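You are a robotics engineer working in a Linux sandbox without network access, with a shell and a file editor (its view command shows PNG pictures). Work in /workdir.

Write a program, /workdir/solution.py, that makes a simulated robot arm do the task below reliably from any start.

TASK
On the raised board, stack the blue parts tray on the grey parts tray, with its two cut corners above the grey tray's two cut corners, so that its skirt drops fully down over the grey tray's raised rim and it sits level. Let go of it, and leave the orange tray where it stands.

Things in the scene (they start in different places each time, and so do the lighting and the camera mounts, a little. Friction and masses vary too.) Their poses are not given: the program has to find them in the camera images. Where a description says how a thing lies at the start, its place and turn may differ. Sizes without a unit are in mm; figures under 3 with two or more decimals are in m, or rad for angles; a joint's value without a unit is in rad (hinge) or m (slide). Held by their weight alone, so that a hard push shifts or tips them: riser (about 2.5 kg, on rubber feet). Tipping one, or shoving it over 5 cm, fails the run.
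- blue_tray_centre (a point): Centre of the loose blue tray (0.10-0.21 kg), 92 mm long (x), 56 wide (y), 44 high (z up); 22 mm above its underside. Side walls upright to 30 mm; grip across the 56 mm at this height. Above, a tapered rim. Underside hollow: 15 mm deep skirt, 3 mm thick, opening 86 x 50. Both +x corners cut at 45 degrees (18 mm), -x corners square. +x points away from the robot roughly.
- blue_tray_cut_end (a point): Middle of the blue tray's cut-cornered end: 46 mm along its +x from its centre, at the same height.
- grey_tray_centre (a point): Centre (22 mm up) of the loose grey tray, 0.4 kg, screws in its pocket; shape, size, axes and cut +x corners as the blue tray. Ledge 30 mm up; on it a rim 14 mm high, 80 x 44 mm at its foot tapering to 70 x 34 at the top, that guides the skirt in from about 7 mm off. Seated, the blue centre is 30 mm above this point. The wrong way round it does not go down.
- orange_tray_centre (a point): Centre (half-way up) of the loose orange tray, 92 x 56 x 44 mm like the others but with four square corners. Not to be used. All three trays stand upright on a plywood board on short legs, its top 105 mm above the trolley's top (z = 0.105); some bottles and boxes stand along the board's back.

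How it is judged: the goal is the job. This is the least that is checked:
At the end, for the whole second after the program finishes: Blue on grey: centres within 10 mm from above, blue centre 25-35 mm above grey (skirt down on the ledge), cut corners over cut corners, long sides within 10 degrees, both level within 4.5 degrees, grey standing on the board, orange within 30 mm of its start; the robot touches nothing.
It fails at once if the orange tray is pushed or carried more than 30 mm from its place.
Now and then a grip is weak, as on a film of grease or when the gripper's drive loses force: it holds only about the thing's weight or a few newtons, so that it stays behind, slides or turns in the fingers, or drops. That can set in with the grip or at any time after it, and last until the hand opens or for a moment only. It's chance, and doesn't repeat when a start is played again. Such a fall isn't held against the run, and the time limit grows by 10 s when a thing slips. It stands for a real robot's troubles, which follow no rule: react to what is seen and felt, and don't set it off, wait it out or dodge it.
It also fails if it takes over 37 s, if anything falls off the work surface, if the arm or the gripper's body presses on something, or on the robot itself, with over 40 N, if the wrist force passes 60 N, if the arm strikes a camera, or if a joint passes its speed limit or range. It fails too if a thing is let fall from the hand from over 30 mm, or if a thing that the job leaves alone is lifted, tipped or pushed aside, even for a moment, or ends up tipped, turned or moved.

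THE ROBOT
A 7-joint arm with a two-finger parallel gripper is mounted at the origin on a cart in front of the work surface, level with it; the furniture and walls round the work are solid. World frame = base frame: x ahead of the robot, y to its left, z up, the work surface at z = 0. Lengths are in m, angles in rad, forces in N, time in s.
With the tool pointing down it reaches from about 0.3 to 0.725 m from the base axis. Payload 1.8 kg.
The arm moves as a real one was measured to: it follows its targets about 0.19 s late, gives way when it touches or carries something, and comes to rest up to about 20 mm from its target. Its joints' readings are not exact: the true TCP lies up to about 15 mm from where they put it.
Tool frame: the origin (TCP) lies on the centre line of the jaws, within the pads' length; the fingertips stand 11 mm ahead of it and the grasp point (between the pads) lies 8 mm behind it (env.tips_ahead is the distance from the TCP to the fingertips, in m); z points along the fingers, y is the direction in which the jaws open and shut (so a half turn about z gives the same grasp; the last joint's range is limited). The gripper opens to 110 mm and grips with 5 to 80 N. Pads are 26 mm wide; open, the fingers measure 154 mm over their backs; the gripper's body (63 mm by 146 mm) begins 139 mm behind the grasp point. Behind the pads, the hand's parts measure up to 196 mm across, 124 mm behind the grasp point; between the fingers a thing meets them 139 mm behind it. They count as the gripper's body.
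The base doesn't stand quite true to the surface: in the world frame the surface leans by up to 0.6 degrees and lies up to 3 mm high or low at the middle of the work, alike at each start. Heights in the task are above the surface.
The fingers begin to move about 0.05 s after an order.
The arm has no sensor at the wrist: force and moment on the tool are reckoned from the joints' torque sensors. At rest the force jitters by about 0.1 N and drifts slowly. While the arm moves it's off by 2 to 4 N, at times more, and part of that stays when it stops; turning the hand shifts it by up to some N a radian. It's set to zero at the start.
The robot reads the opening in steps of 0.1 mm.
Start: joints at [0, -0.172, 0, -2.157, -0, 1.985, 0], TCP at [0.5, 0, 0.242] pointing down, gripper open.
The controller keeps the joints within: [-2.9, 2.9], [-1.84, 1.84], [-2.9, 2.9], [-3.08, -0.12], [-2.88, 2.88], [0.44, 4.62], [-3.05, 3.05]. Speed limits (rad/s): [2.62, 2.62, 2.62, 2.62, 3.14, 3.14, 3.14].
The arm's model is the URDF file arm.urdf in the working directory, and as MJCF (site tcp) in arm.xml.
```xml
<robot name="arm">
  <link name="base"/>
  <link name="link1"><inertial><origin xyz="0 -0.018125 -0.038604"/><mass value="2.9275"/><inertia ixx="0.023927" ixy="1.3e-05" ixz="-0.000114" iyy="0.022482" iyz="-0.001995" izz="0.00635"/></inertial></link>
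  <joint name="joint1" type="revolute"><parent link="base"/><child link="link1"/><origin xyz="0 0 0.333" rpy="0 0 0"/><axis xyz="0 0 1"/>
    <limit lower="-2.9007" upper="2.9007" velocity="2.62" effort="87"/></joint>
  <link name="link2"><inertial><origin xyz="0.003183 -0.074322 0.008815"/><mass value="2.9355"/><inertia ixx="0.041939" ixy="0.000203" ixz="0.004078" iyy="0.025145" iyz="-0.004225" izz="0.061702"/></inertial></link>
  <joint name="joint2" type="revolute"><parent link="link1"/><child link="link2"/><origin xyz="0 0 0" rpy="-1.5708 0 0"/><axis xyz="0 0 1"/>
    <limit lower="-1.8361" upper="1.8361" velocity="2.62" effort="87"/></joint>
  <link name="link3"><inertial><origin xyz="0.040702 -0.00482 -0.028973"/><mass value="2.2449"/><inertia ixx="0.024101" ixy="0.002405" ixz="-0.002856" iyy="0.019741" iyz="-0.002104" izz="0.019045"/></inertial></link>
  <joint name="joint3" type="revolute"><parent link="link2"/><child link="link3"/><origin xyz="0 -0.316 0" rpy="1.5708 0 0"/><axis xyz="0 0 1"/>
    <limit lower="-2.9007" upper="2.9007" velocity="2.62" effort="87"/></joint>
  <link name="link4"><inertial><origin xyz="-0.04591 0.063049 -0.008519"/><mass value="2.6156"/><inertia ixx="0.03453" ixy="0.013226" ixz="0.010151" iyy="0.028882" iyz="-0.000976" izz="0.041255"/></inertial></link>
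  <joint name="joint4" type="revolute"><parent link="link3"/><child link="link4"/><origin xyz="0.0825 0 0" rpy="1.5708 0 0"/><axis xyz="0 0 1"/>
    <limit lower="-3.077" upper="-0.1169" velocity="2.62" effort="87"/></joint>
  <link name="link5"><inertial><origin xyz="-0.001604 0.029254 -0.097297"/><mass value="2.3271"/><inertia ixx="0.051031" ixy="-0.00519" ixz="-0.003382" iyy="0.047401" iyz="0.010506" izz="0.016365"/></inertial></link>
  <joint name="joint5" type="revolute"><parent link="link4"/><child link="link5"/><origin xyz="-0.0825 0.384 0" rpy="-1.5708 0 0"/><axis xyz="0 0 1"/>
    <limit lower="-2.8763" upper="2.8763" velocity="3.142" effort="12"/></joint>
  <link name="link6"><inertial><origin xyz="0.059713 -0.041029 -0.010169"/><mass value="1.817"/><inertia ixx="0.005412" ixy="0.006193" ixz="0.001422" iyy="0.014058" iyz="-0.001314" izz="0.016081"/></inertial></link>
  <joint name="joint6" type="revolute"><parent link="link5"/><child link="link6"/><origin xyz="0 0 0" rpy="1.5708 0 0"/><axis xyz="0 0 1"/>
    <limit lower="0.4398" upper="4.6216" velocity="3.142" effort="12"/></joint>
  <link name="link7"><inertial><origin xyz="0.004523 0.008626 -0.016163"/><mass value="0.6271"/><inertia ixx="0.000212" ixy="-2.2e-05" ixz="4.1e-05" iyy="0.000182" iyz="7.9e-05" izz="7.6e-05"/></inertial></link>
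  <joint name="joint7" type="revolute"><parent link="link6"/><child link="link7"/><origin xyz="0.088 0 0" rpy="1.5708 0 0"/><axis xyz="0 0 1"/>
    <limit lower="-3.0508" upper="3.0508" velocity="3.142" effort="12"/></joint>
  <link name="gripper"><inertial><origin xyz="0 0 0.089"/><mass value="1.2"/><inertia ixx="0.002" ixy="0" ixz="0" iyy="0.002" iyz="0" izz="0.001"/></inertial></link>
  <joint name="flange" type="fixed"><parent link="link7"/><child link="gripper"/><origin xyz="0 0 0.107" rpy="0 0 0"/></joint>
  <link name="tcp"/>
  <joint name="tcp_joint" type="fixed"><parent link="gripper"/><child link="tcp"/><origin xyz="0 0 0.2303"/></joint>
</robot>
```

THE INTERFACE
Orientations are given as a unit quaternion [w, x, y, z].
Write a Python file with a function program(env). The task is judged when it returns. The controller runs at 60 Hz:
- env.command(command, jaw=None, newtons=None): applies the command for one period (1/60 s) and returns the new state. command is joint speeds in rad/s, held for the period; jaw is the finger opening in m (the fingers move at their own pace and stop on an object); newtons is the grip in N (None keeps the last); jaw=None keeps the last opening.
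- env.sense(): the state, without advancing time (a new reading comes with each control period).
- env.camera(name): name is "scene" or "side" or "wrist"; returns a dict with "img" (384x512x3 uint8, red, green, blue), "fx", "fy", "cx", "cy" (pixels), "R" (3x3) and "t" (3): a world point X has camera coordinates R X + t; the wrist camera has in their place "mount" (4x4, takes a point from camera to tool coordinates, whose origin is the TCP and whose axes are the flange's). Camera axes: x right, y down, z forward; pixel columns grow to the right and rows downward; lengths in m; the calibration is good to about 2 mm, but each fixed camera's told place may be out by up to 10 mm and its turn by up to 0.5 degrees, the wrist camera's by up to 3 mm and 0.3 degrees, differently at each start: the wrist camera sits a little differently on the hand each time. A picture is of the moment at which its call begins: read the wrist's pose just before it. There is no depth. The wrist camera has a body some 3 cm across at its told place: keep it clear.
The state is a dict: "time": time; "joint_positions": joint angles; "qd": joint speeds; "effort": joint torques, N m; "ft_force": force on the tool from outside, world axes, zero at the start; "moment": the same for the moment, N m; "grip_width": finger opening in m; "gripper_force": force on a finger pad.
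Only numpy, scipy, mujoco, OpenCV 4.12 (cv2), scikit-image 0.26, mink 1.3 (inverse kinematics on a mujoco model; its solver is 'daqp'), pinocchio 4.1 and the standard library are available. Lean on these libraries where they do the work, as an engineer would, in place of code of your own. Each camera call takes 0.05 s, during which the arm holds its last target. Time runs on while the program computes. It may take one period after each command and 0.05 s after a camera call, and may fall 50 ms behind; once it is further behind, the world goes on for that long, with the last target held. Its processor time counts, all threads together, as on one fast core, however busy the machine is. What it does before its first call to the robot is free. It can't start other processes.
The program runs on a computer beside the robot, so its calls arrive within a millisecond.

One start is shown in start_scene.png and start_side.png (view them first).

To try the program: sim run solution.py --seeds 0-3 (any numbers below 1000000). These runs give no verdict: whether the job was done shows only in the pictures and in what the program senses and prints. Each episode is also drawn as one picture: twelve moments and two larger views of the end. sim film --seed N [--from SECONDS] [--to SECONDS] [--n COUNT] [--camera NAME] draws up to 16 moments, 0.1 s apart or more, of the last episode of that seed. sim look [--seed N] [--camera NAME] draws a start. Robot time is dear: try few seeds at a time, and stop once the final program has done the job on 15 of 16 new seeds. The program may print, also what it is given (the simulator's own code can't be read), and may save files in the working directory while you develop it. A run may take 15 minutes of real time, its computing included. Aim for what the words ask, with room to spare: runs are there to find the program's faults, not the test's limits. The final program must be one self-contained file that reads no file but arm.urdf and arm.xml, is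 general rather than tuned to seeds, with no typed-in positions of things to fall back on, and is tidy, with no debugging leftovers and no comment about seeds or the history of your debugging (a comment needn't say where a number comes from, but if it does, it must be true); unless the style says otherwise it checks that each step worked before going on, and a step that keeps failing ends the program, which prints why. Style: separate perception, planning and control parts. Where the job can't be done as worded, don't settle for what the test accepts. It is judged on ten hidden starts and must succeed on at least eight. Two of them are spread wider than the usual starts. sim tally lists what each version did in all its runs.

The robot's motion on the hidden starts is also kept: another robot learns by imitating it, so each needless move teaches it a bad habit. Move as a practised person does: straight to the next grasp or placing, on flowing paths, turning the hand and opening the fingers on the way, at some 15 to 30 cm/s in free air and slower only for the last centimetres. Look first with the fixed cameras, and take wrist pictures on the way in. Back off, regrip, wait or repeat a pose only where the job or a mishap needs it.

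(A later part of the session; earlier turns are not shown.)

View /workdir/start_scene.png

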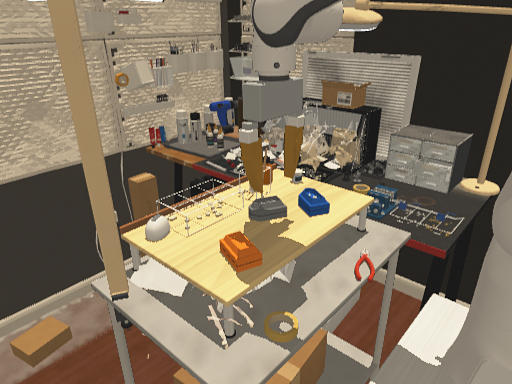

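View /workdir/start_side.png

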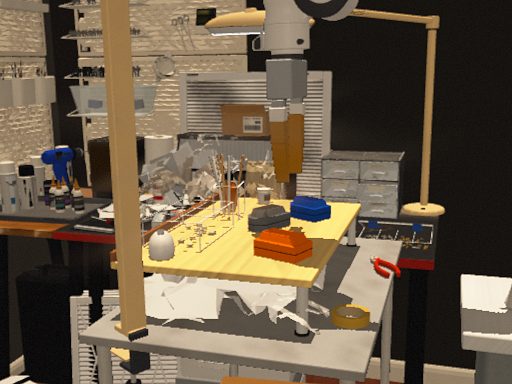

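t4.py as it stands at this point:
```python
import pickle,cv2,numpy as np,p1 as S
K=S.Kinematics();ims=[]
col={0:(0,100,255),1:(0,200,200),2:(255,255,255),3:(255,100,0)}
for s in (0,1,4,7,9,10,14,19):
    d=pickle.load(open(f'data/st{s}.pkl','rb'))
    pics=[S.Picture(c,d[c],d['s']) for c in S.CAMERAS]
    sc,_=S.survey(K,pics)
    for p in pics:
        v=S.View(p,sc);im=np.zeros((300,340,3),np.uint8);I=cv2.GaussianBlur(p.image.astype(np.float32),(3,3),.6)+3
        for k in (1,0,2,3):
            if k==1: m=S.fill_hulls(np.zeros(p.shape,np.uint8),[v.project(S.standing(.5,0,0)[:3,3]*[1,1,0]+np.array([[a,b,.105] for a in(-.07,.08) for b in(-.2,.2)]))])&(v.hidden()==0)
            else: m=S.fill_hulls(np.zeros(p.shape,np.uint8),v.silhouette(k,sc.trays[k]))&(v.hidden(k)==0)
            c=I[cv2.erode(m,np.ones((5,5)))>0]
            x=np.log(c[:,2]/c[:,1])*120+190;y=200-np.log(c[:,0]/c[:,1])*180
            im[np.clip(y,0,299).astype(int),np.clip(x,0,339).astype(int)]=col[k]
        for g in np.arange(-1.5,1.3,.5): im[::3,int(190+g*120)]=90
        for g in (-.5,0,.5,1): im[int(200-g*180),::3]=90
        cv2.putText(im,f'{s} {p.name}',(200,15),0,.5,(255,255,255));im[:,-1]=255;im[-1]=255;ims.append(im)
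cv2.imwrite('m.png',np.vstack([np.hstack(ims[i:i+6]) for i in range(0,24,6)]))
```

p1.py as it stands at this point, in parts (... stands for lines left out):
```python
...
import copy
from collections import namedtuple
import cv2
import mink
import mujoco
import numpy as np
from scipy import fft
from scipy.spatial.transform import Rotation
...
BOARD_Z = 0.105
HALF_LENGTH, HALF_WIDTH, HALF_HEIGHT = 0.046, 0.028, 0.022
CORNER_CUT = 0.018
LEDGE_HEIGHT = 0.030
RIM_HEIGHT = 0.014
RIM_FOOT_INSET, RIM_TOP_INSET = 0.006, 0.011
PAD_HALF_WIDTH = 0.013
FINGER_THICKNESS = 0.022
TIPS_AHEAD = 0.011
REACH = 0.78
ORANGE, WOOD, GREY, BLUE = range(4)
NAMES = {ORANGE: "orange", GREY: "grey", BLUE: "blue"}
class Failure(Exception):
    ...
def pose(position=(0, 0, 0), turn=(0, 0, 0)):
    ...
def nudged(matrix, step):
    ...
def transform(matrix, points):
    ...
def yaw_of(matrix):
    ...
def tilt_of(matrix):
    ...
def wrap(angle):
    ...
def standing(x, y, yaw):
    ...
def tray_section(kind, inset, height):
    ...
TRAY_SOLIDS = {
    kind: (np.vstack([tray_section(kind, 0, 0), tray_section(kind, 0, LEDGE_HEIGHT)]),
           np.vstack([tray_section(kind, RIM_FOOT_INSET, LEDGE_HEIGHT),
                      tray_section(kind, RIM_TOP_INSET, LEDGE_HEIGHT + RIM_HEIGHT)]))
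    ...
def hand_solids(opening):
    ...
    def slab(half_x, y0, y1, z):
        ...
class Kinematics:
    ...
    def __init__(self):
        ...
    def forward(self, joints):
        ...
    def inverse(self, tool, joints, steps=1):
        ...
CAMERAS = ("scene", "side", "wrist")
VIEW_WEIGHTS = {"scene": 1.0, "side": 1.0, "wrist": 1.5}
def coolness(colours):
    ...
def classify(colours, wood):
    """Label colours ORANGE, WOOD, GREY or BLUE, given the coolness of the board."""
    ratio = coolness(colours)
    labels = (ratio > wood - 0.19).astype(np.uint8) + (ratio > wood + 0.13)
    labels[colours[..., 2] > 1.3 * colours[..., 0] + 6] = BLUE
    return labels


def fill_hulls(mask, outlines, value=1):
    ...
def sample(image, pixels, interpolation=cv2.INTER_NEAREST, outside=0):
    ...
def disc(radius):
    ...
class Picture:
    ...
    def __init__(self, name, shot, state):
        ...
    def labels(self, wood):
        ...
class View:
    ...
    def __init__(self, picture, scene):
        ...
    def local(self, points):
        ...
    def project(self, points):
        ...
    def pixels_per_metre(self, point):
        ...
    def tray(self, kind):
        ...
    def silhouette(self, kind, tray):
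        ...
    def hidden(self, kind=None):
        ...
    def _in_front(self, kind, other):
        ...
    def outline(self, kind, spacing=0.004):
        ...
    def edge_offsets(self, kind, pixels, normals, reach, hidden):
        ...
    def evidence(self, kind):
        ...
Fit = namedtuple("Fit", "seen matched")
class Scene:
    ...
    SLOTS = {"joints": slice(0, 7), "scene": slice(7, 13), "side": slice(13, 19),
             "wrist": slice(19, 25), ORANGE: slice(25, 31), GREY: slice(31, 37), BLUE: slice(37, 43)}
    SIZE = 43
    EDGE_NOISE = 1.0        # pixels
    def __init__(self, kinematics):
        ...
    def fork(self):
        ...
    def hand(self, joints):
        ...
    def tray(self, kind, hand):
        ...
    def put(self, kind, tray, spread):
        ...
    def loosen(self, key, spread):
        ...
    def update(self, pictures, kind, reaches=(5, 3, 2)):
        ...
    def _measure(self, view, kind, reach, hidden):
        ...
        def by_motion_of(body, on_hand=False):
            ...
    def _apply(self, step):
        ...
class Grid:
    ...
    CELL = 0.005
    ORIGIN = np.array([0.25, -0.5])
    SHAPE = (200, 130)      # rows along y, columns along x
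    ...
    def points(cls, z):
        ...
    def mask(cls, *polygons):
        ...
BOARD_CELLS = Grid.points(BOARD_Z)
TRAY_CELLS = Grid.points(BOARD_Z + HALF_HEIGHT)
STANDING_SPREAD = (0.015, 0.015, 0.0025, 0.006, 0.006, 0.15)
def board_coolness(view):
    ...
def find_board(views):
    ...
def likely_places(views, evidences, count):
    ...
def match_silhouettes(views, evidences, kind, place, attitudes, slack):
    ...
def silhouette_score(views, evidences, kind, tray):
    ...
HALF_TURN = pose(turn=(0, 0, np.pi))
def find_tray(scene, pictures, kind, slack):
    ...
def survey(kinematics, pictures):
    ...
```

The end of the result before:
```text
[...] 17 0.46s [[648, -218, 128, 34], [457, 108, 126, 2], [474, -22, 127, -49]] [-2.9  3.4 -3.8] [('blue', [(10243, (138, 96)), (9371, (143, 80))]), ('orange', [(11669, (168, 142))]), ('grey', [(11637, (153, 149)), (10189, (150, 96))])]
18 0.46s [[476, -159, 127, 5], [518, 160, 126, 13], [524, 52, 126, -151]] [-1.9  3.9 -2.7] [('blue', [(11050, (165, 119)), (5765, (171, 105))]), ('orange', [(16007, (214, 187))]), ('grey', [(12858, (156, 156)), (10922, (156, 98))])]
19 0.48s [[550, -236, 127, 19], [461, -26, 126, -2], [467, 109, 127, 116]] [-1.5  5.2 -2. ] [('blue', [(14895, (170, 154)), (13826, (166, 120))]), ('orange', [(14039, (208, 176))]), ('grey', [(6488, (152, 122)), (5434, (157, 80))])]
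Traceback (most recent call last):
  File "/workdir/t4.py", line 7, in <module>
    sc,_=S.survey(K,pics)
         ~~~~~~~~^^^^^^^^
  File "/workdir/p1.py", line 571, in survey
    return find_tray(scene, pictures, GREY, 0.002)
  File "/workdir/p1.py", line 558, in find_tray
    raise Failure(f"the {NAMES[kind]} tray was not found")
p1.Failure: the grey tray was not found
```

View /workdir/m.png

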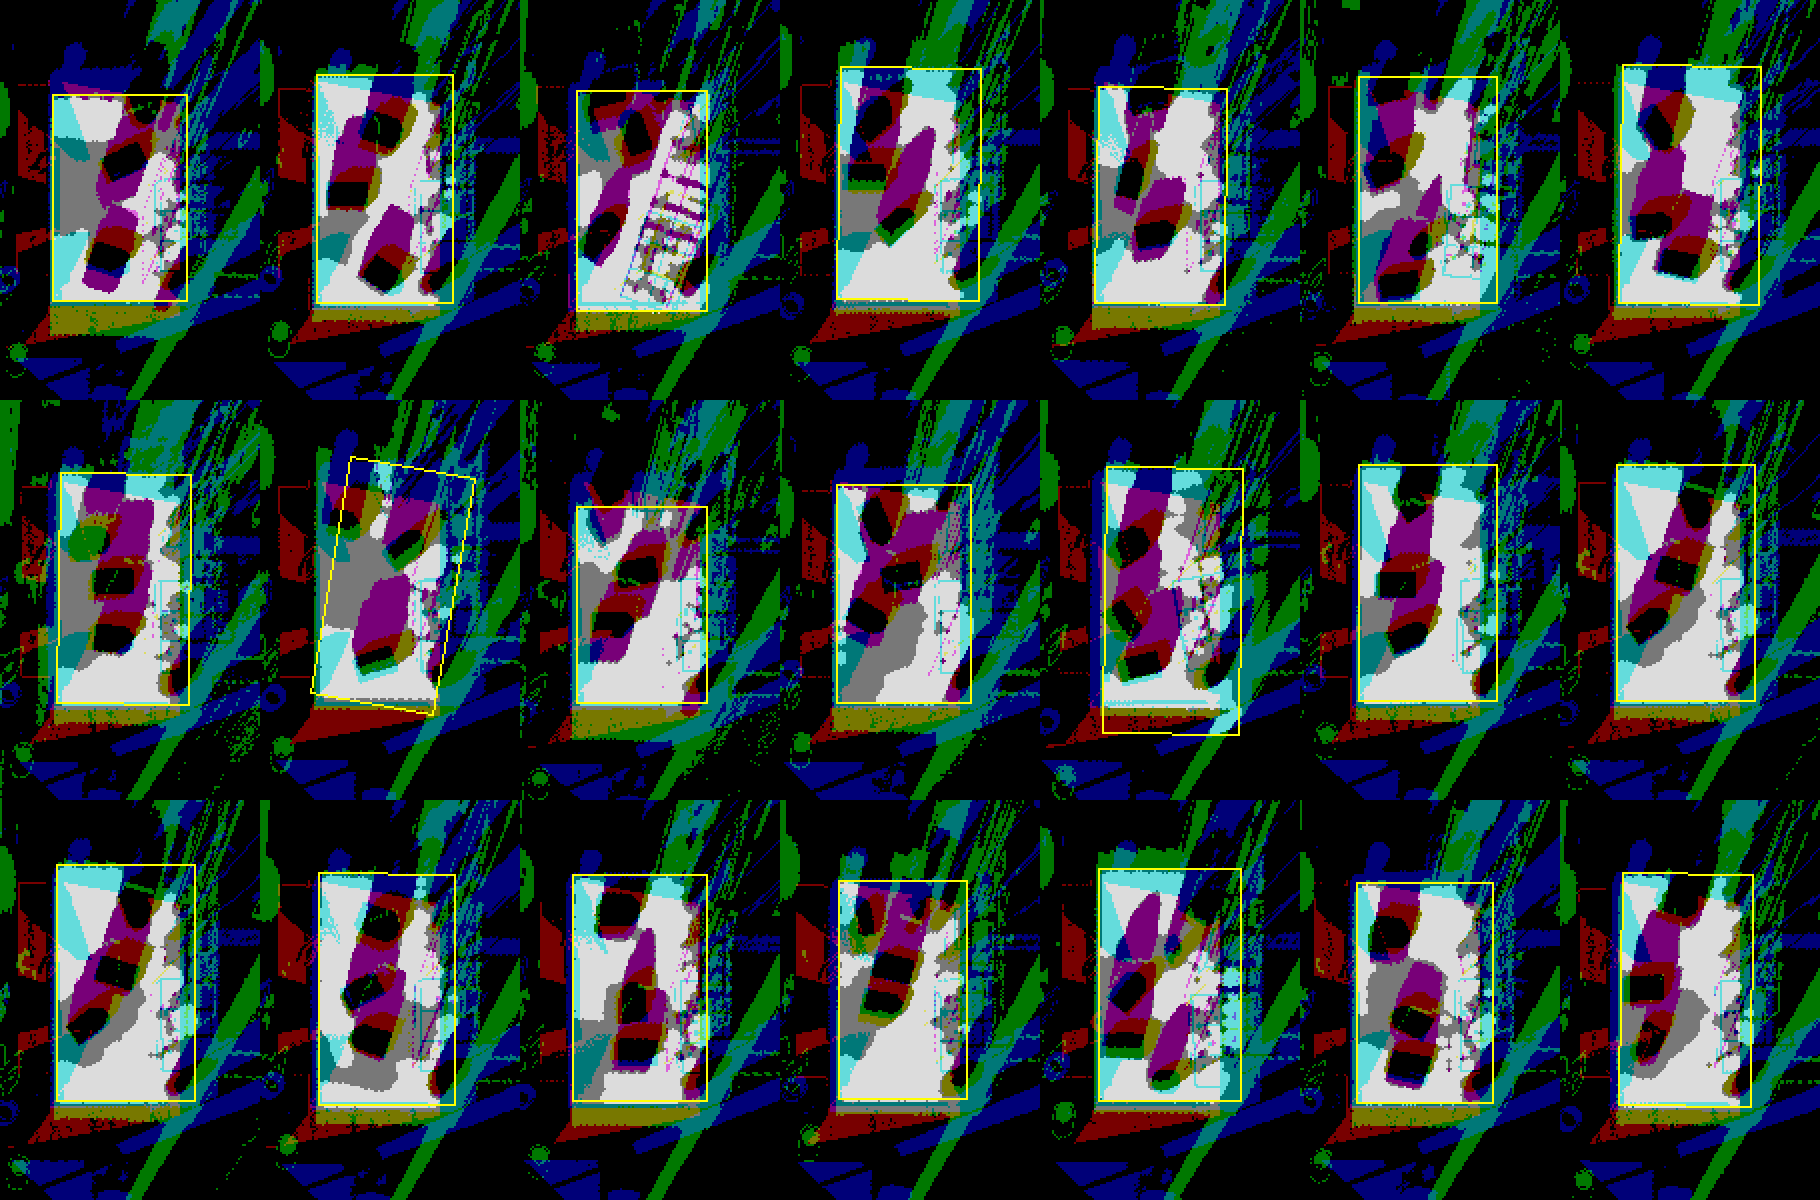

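```bash
cd /workdir; sed -i 's/^K=S.Kinematics();ims=\[\]/&\nbc=S.board_coolness;S.board_coolness=lambda v:min(bc(v),.52 if v.picture.name=="side" else .6)/' t4.py; python t4.py
```

View /workdir/m.png

```text
Traceback (most recent call last):
  File "/workdir/t4.py", line 8, in <module>
    sc,_=S.survey(K,pics)
         ~~~~~~~~^^^^^^^^
  File "/workdir/p1.py", line 571, in survey
    return find_tray(scene, pictures, GREY, 0.002)
  File "/workdir/p1.py", line 558, in find_tray
    raise Failure(f"the {NAMES[kind]} tray was not found")
p1.Failure: the grey tray was not found
```

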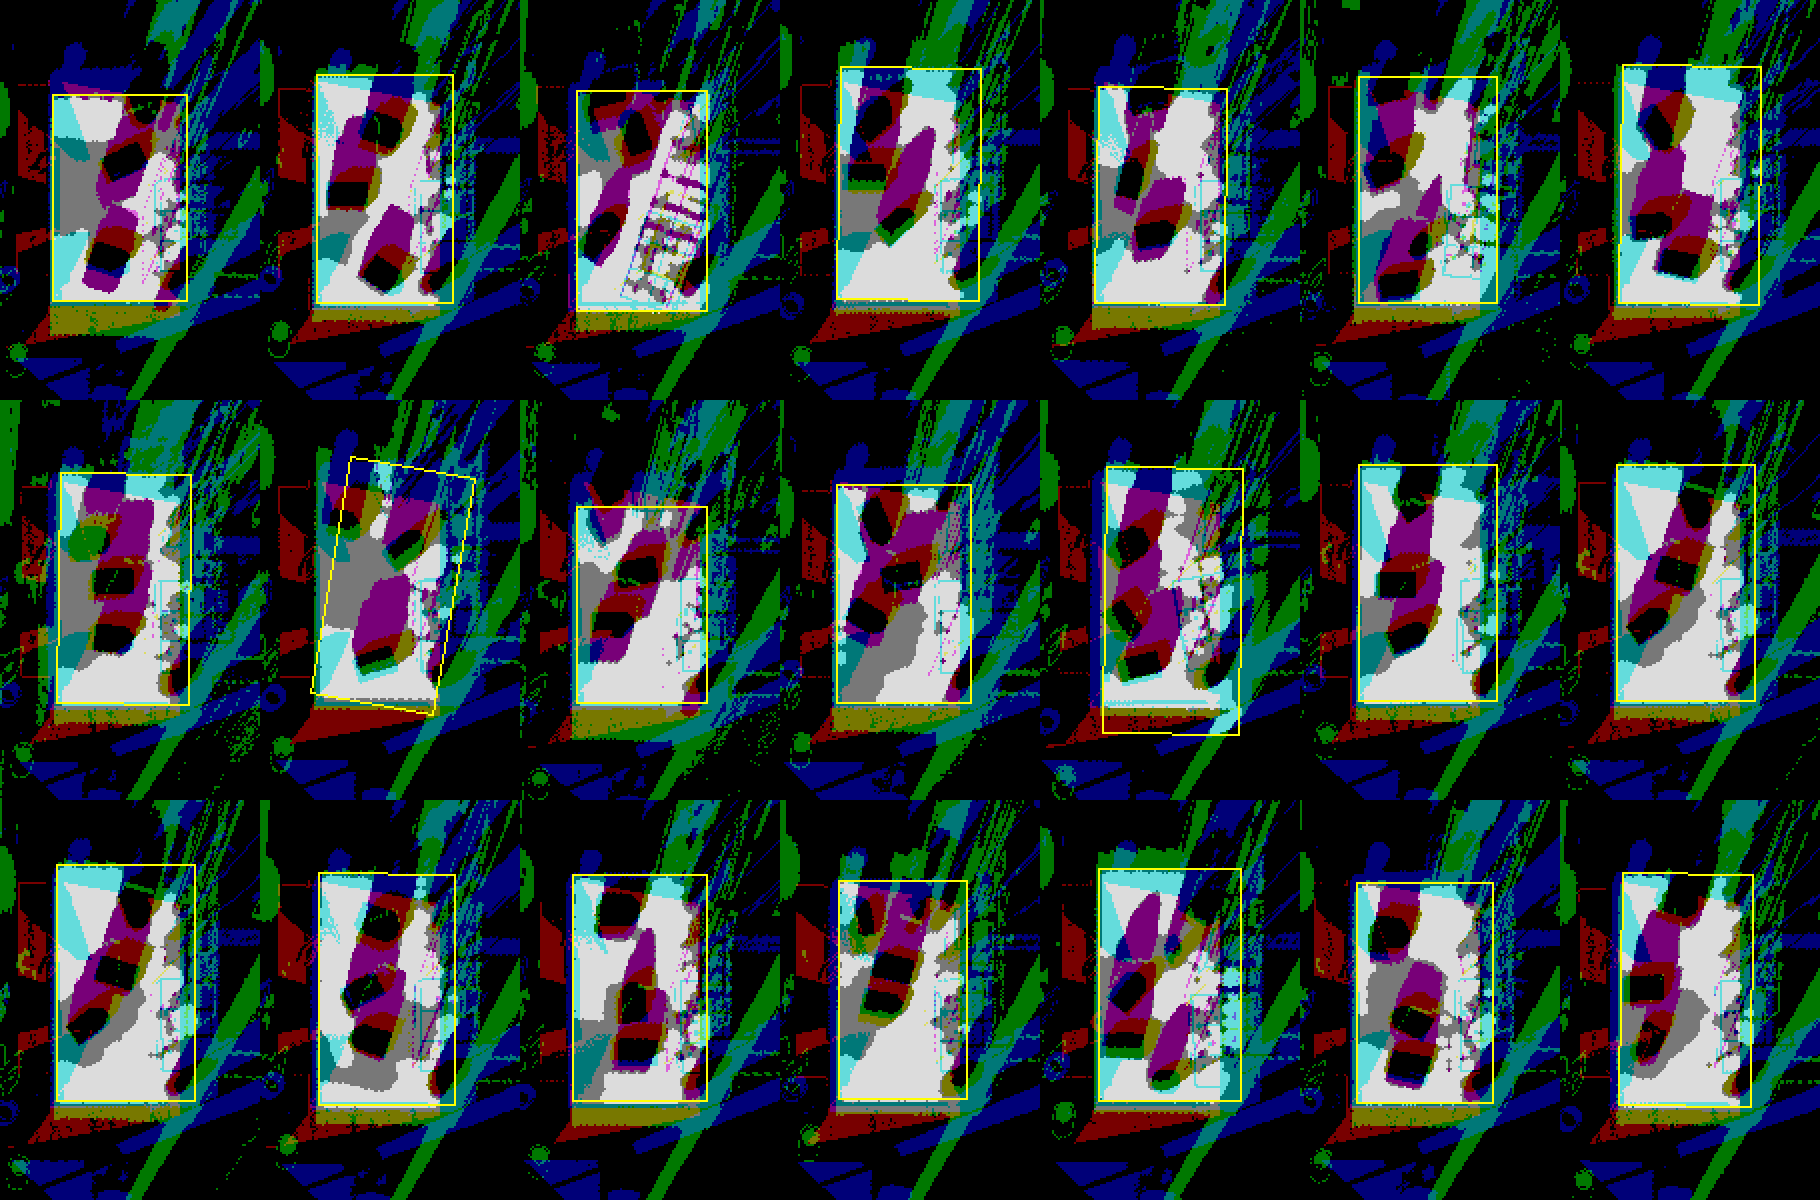

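```bash
cd /workdir; sed -i 's/(0,1,4,7,9,10,14,19)/(0,1,4,7,16,10,14,19)/' t4.py; python t4.py; cat > t5.py <<'E'
import pickle,cv2,numpy as np,p1 as S,viz
K=S.Kinematics();rows=[]
for s in (9,7):
    d=pickle.load(open(f'data/st{s}.pkl','rb'))
    pics=[S.Picture(c,d[c],d['s']) for c in S.CAMERAS]
    sc=S.Scene(K)
    for p in pics: sc.wood[p.name]=S.board_coolness(S.View(p,sc))
    sc.board=S.find_board([S.View(p,sc) for p in pics[:2]])
    for k in (3,0):
        sc,_=S.find_tray(sc,pics,k,.008);print(np.round(sc.camera_errors['scene']*1e3),np.round(sc.camera_errors['side']*1e3))
        a=[viz.draw(S,sc,p,2 if p.name!='wrist' else 1.5) for p in pics]
        rows.append(np.hstack([a[0][220:660,180:800],a[1][220:660,200:800],a[2][:440]]))
cv2.imwrite('m2.png',np.vstack(rows))
E
python t5.py
```

View /workdir/m.png

View /workdir/m2.png

```text
[ 5.  1.  4. -2. -3.  2.] [-1.  1. -4.  3.  1. -0.]
[ 4.  4.  4. -3. -4. -0.] [-1.  1. -3.  3.  1. -1.]
[-0.  4. -6.  3.  2.  2.] [ 1.  0.  2. -1. -1.  1.]
[ 0.  4. -8.  4.  3.  3.] [ 2.  3.  2. -1. -1. -1.]
Traceback (most recent call last):
  File "/workdir/t4.py", line 8, in <module>
    sc,_=S.survey(K,pics)
         ~~~~~~~~^^^^^^^^
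  File "/workdir/p1.py", line 571, in survey
    return find_tray(scene, pictures, GREY, 0.002)
  File "/workdir/p1.py", line 558, in find_tray
    raise Failure(f"the {NAMES[kind]} tray was not found")
p1.Failure: the grey tray was not found
```

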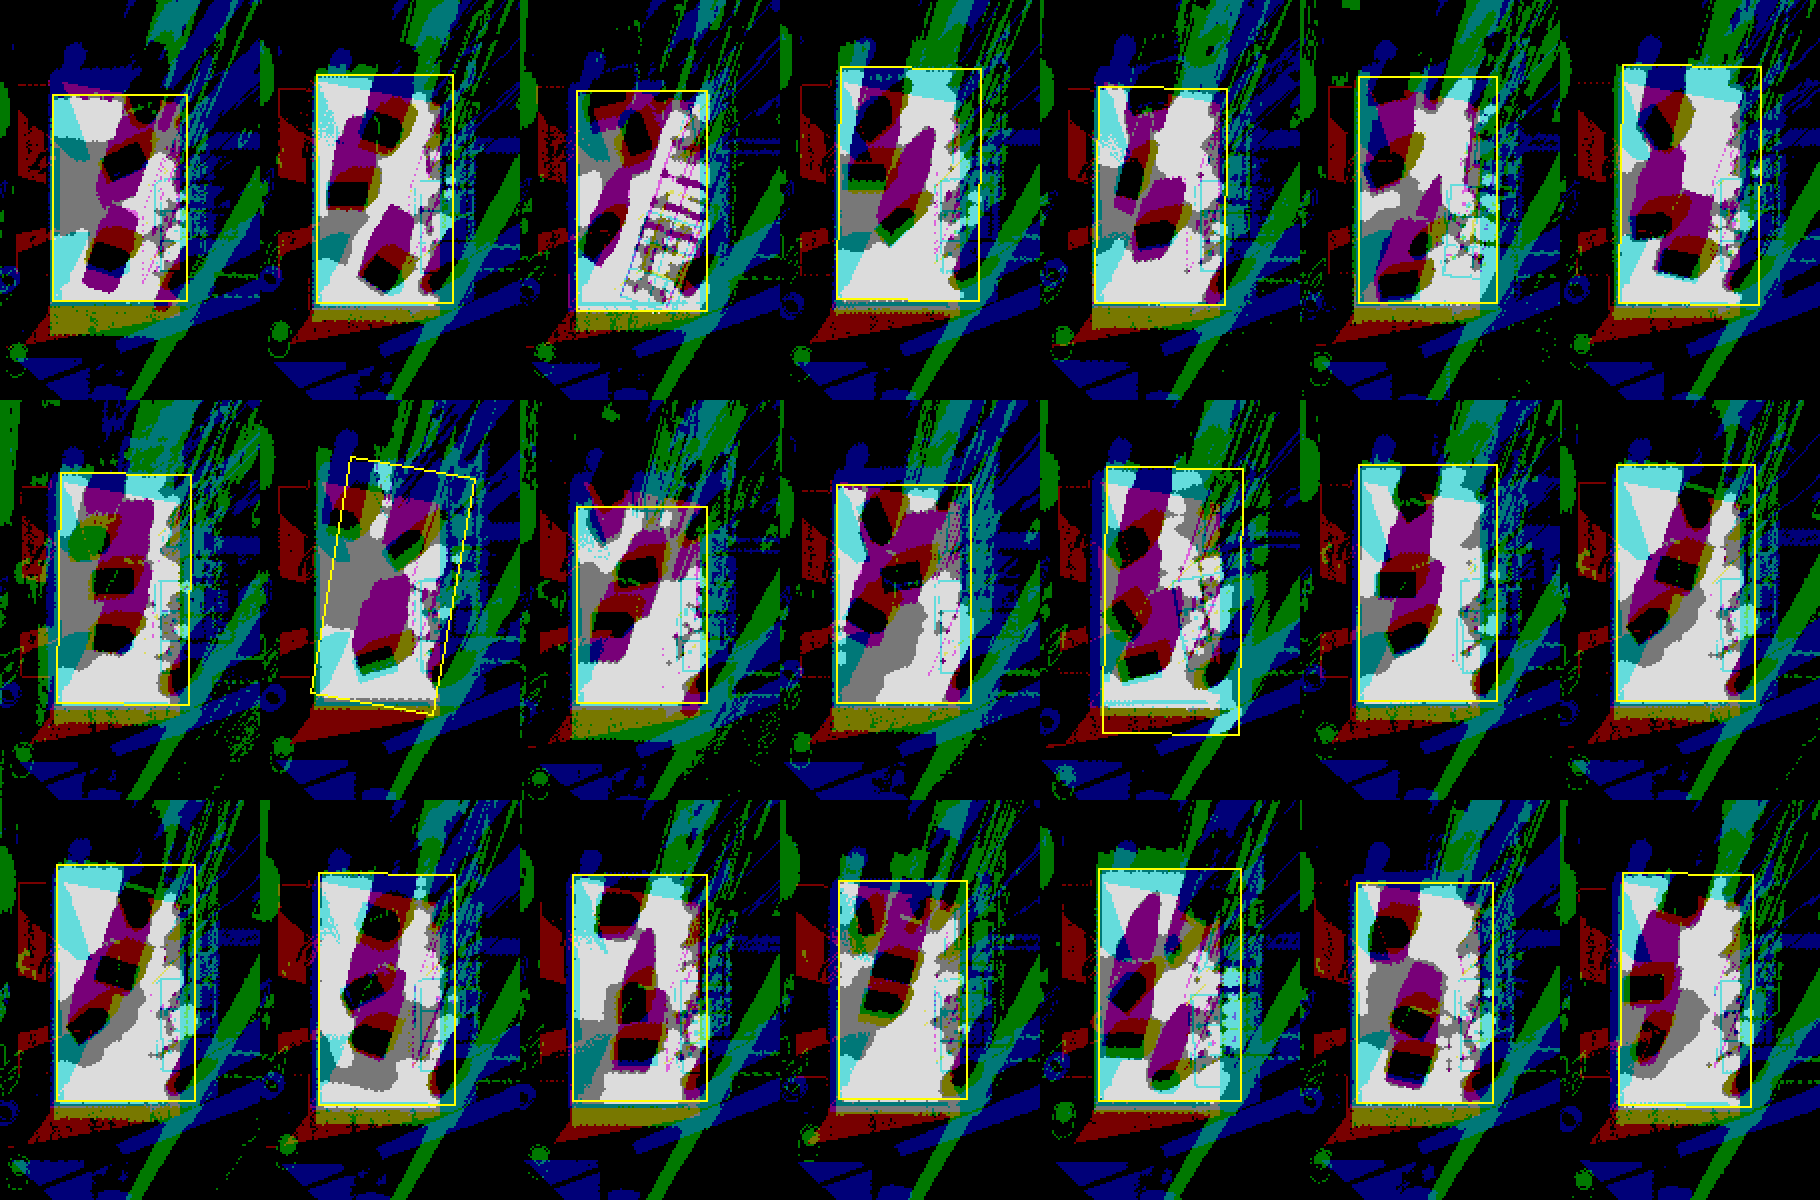

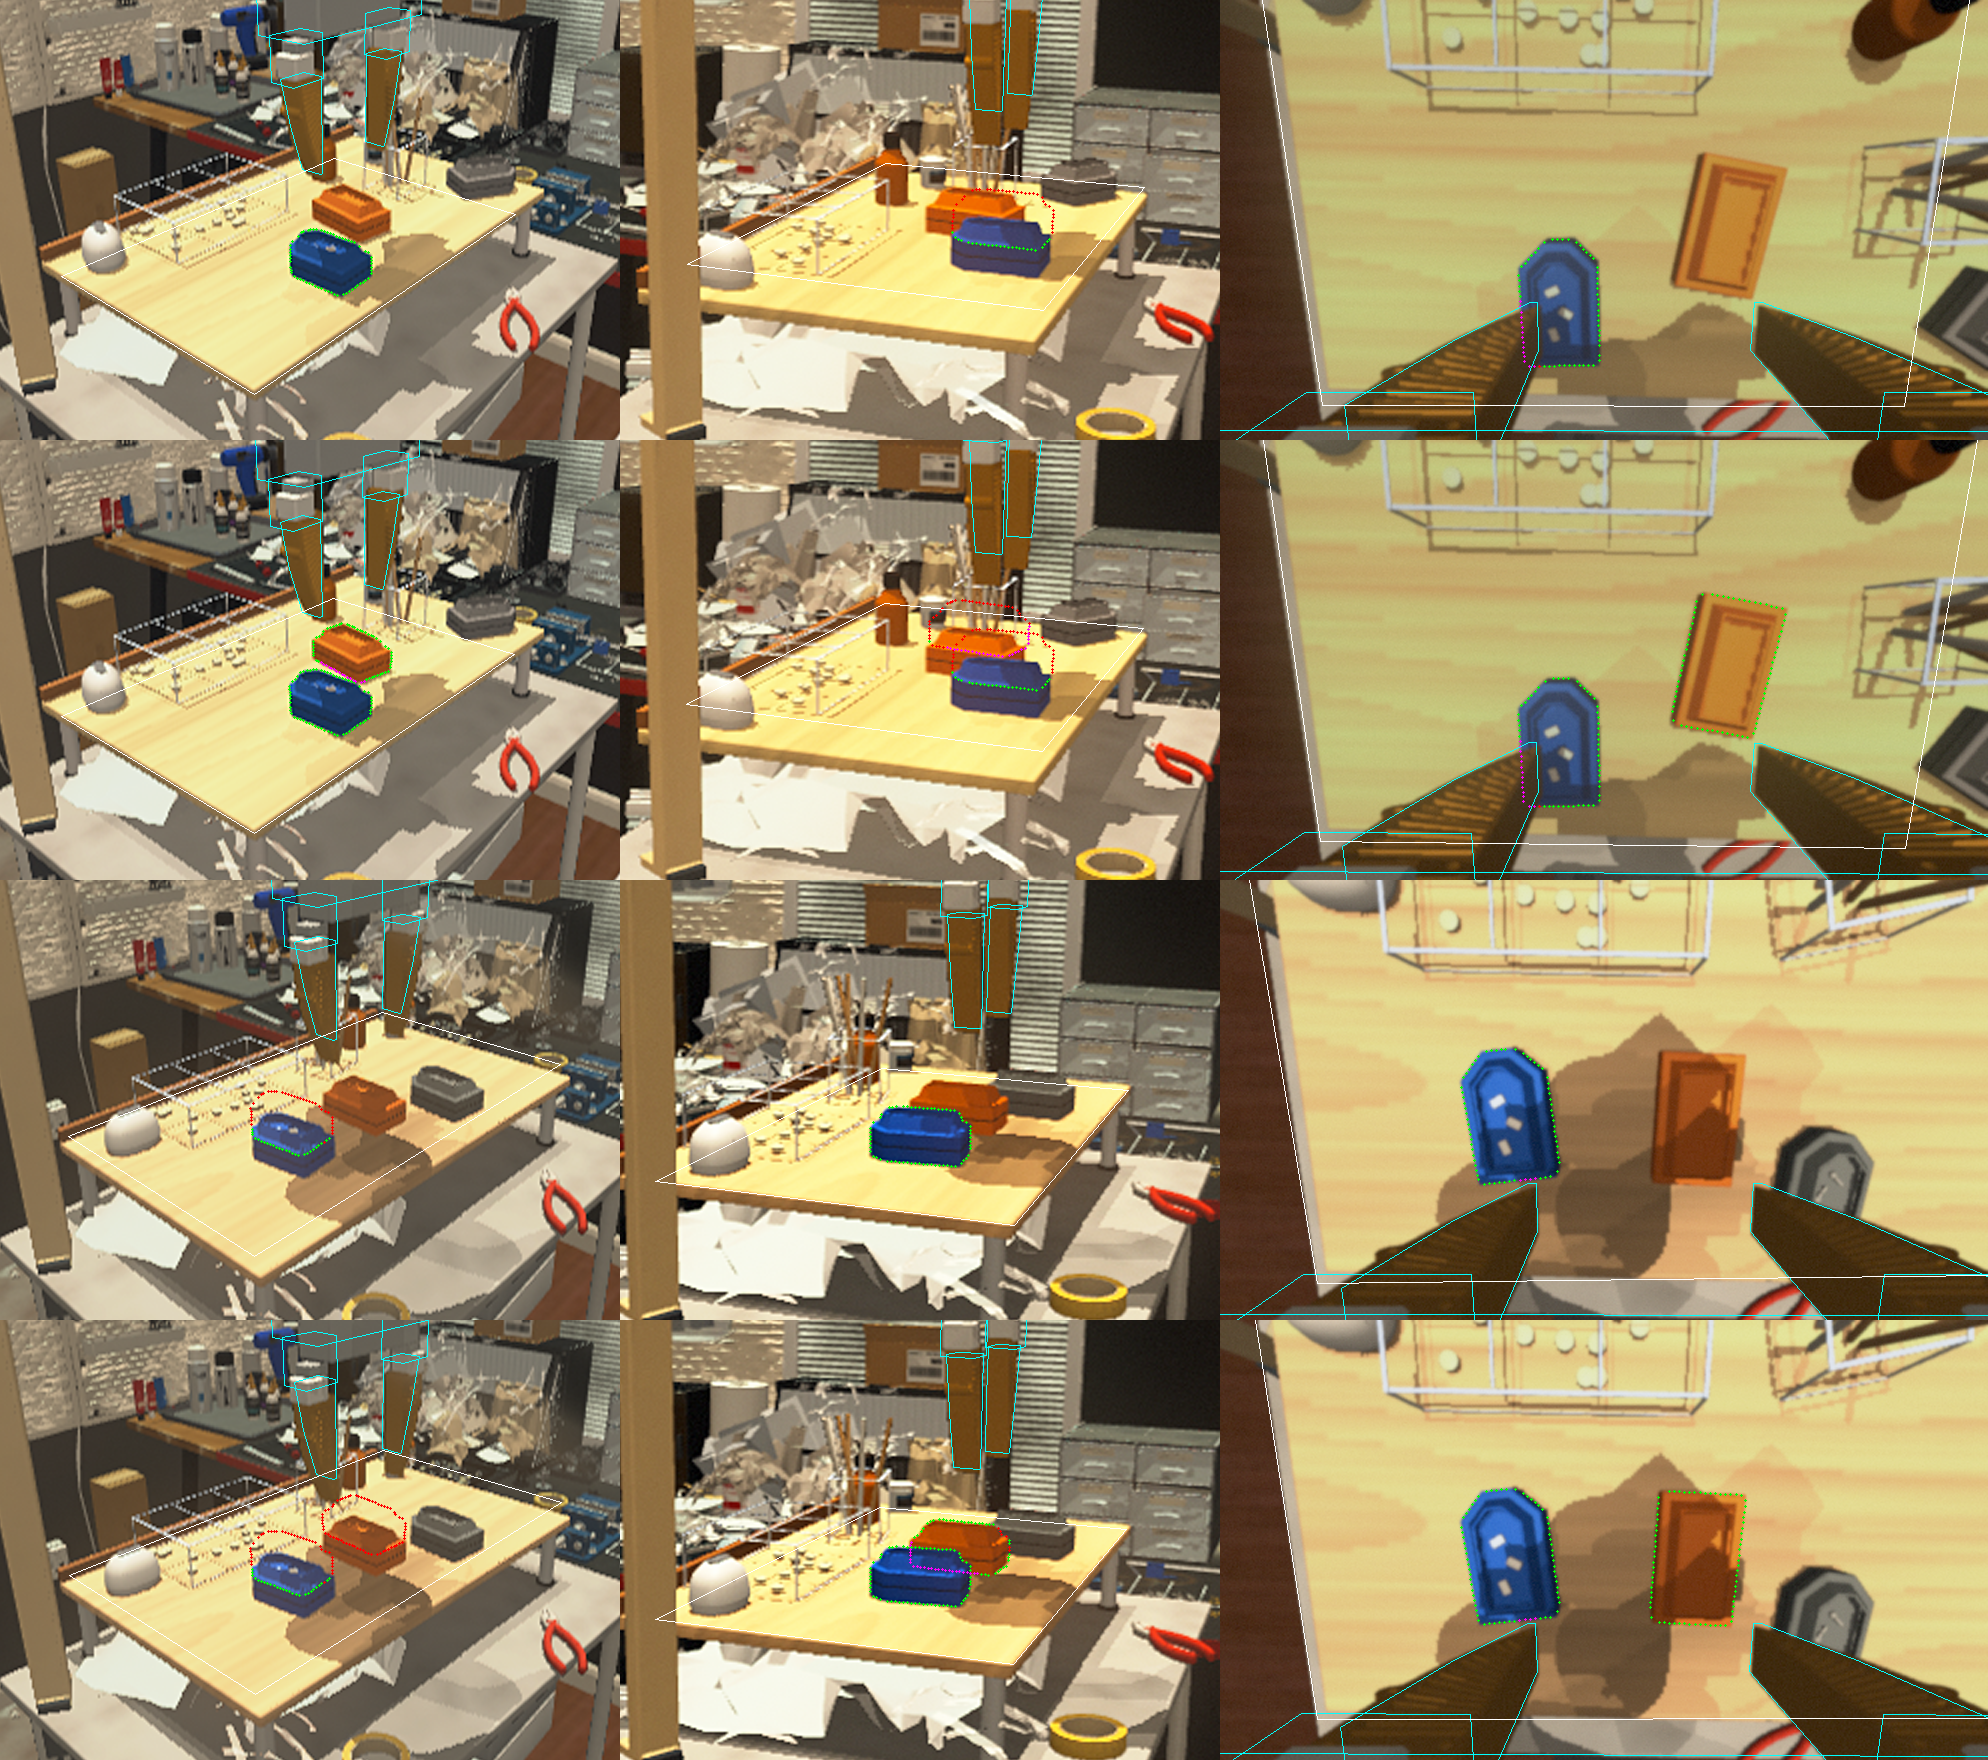

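```bash
cd /workdir; sed -i 's/labels\[colours\[..., 2\] > 1.3 \* colours\[..., 0\] + 6\] = BLUE/labels[colours[..., 2] > 1.1 * colours[..., 1] + 5] = BLUE/' p1.py; sed -i 's/(0,1,4,7,16,10,14,19)/(0,1,4,7,9,10,14,19)/' t4.py; rm m.png; python t4.py
```

View /workdir/m.png

```text
Traceback (most recent call last):
  File "/workdir/t4.py", line 8, in <module>
    sc,_=S.survey(K,pics)
         ~~~~~~~~^^^^^^^^
  File "/workdir/p1.py", line 571, in survey
    return find_tray(scene, pictures, GREY, 0.002)
  File "/workdir/p1.py", line 558, in find_tray
    raise Failure(f"the {NAMES[kind]} tray was not found")
p1.Failure: the grey tray was not found
```

```text
The path /workdir/m.png does not exist. Please provide a valid path.
```

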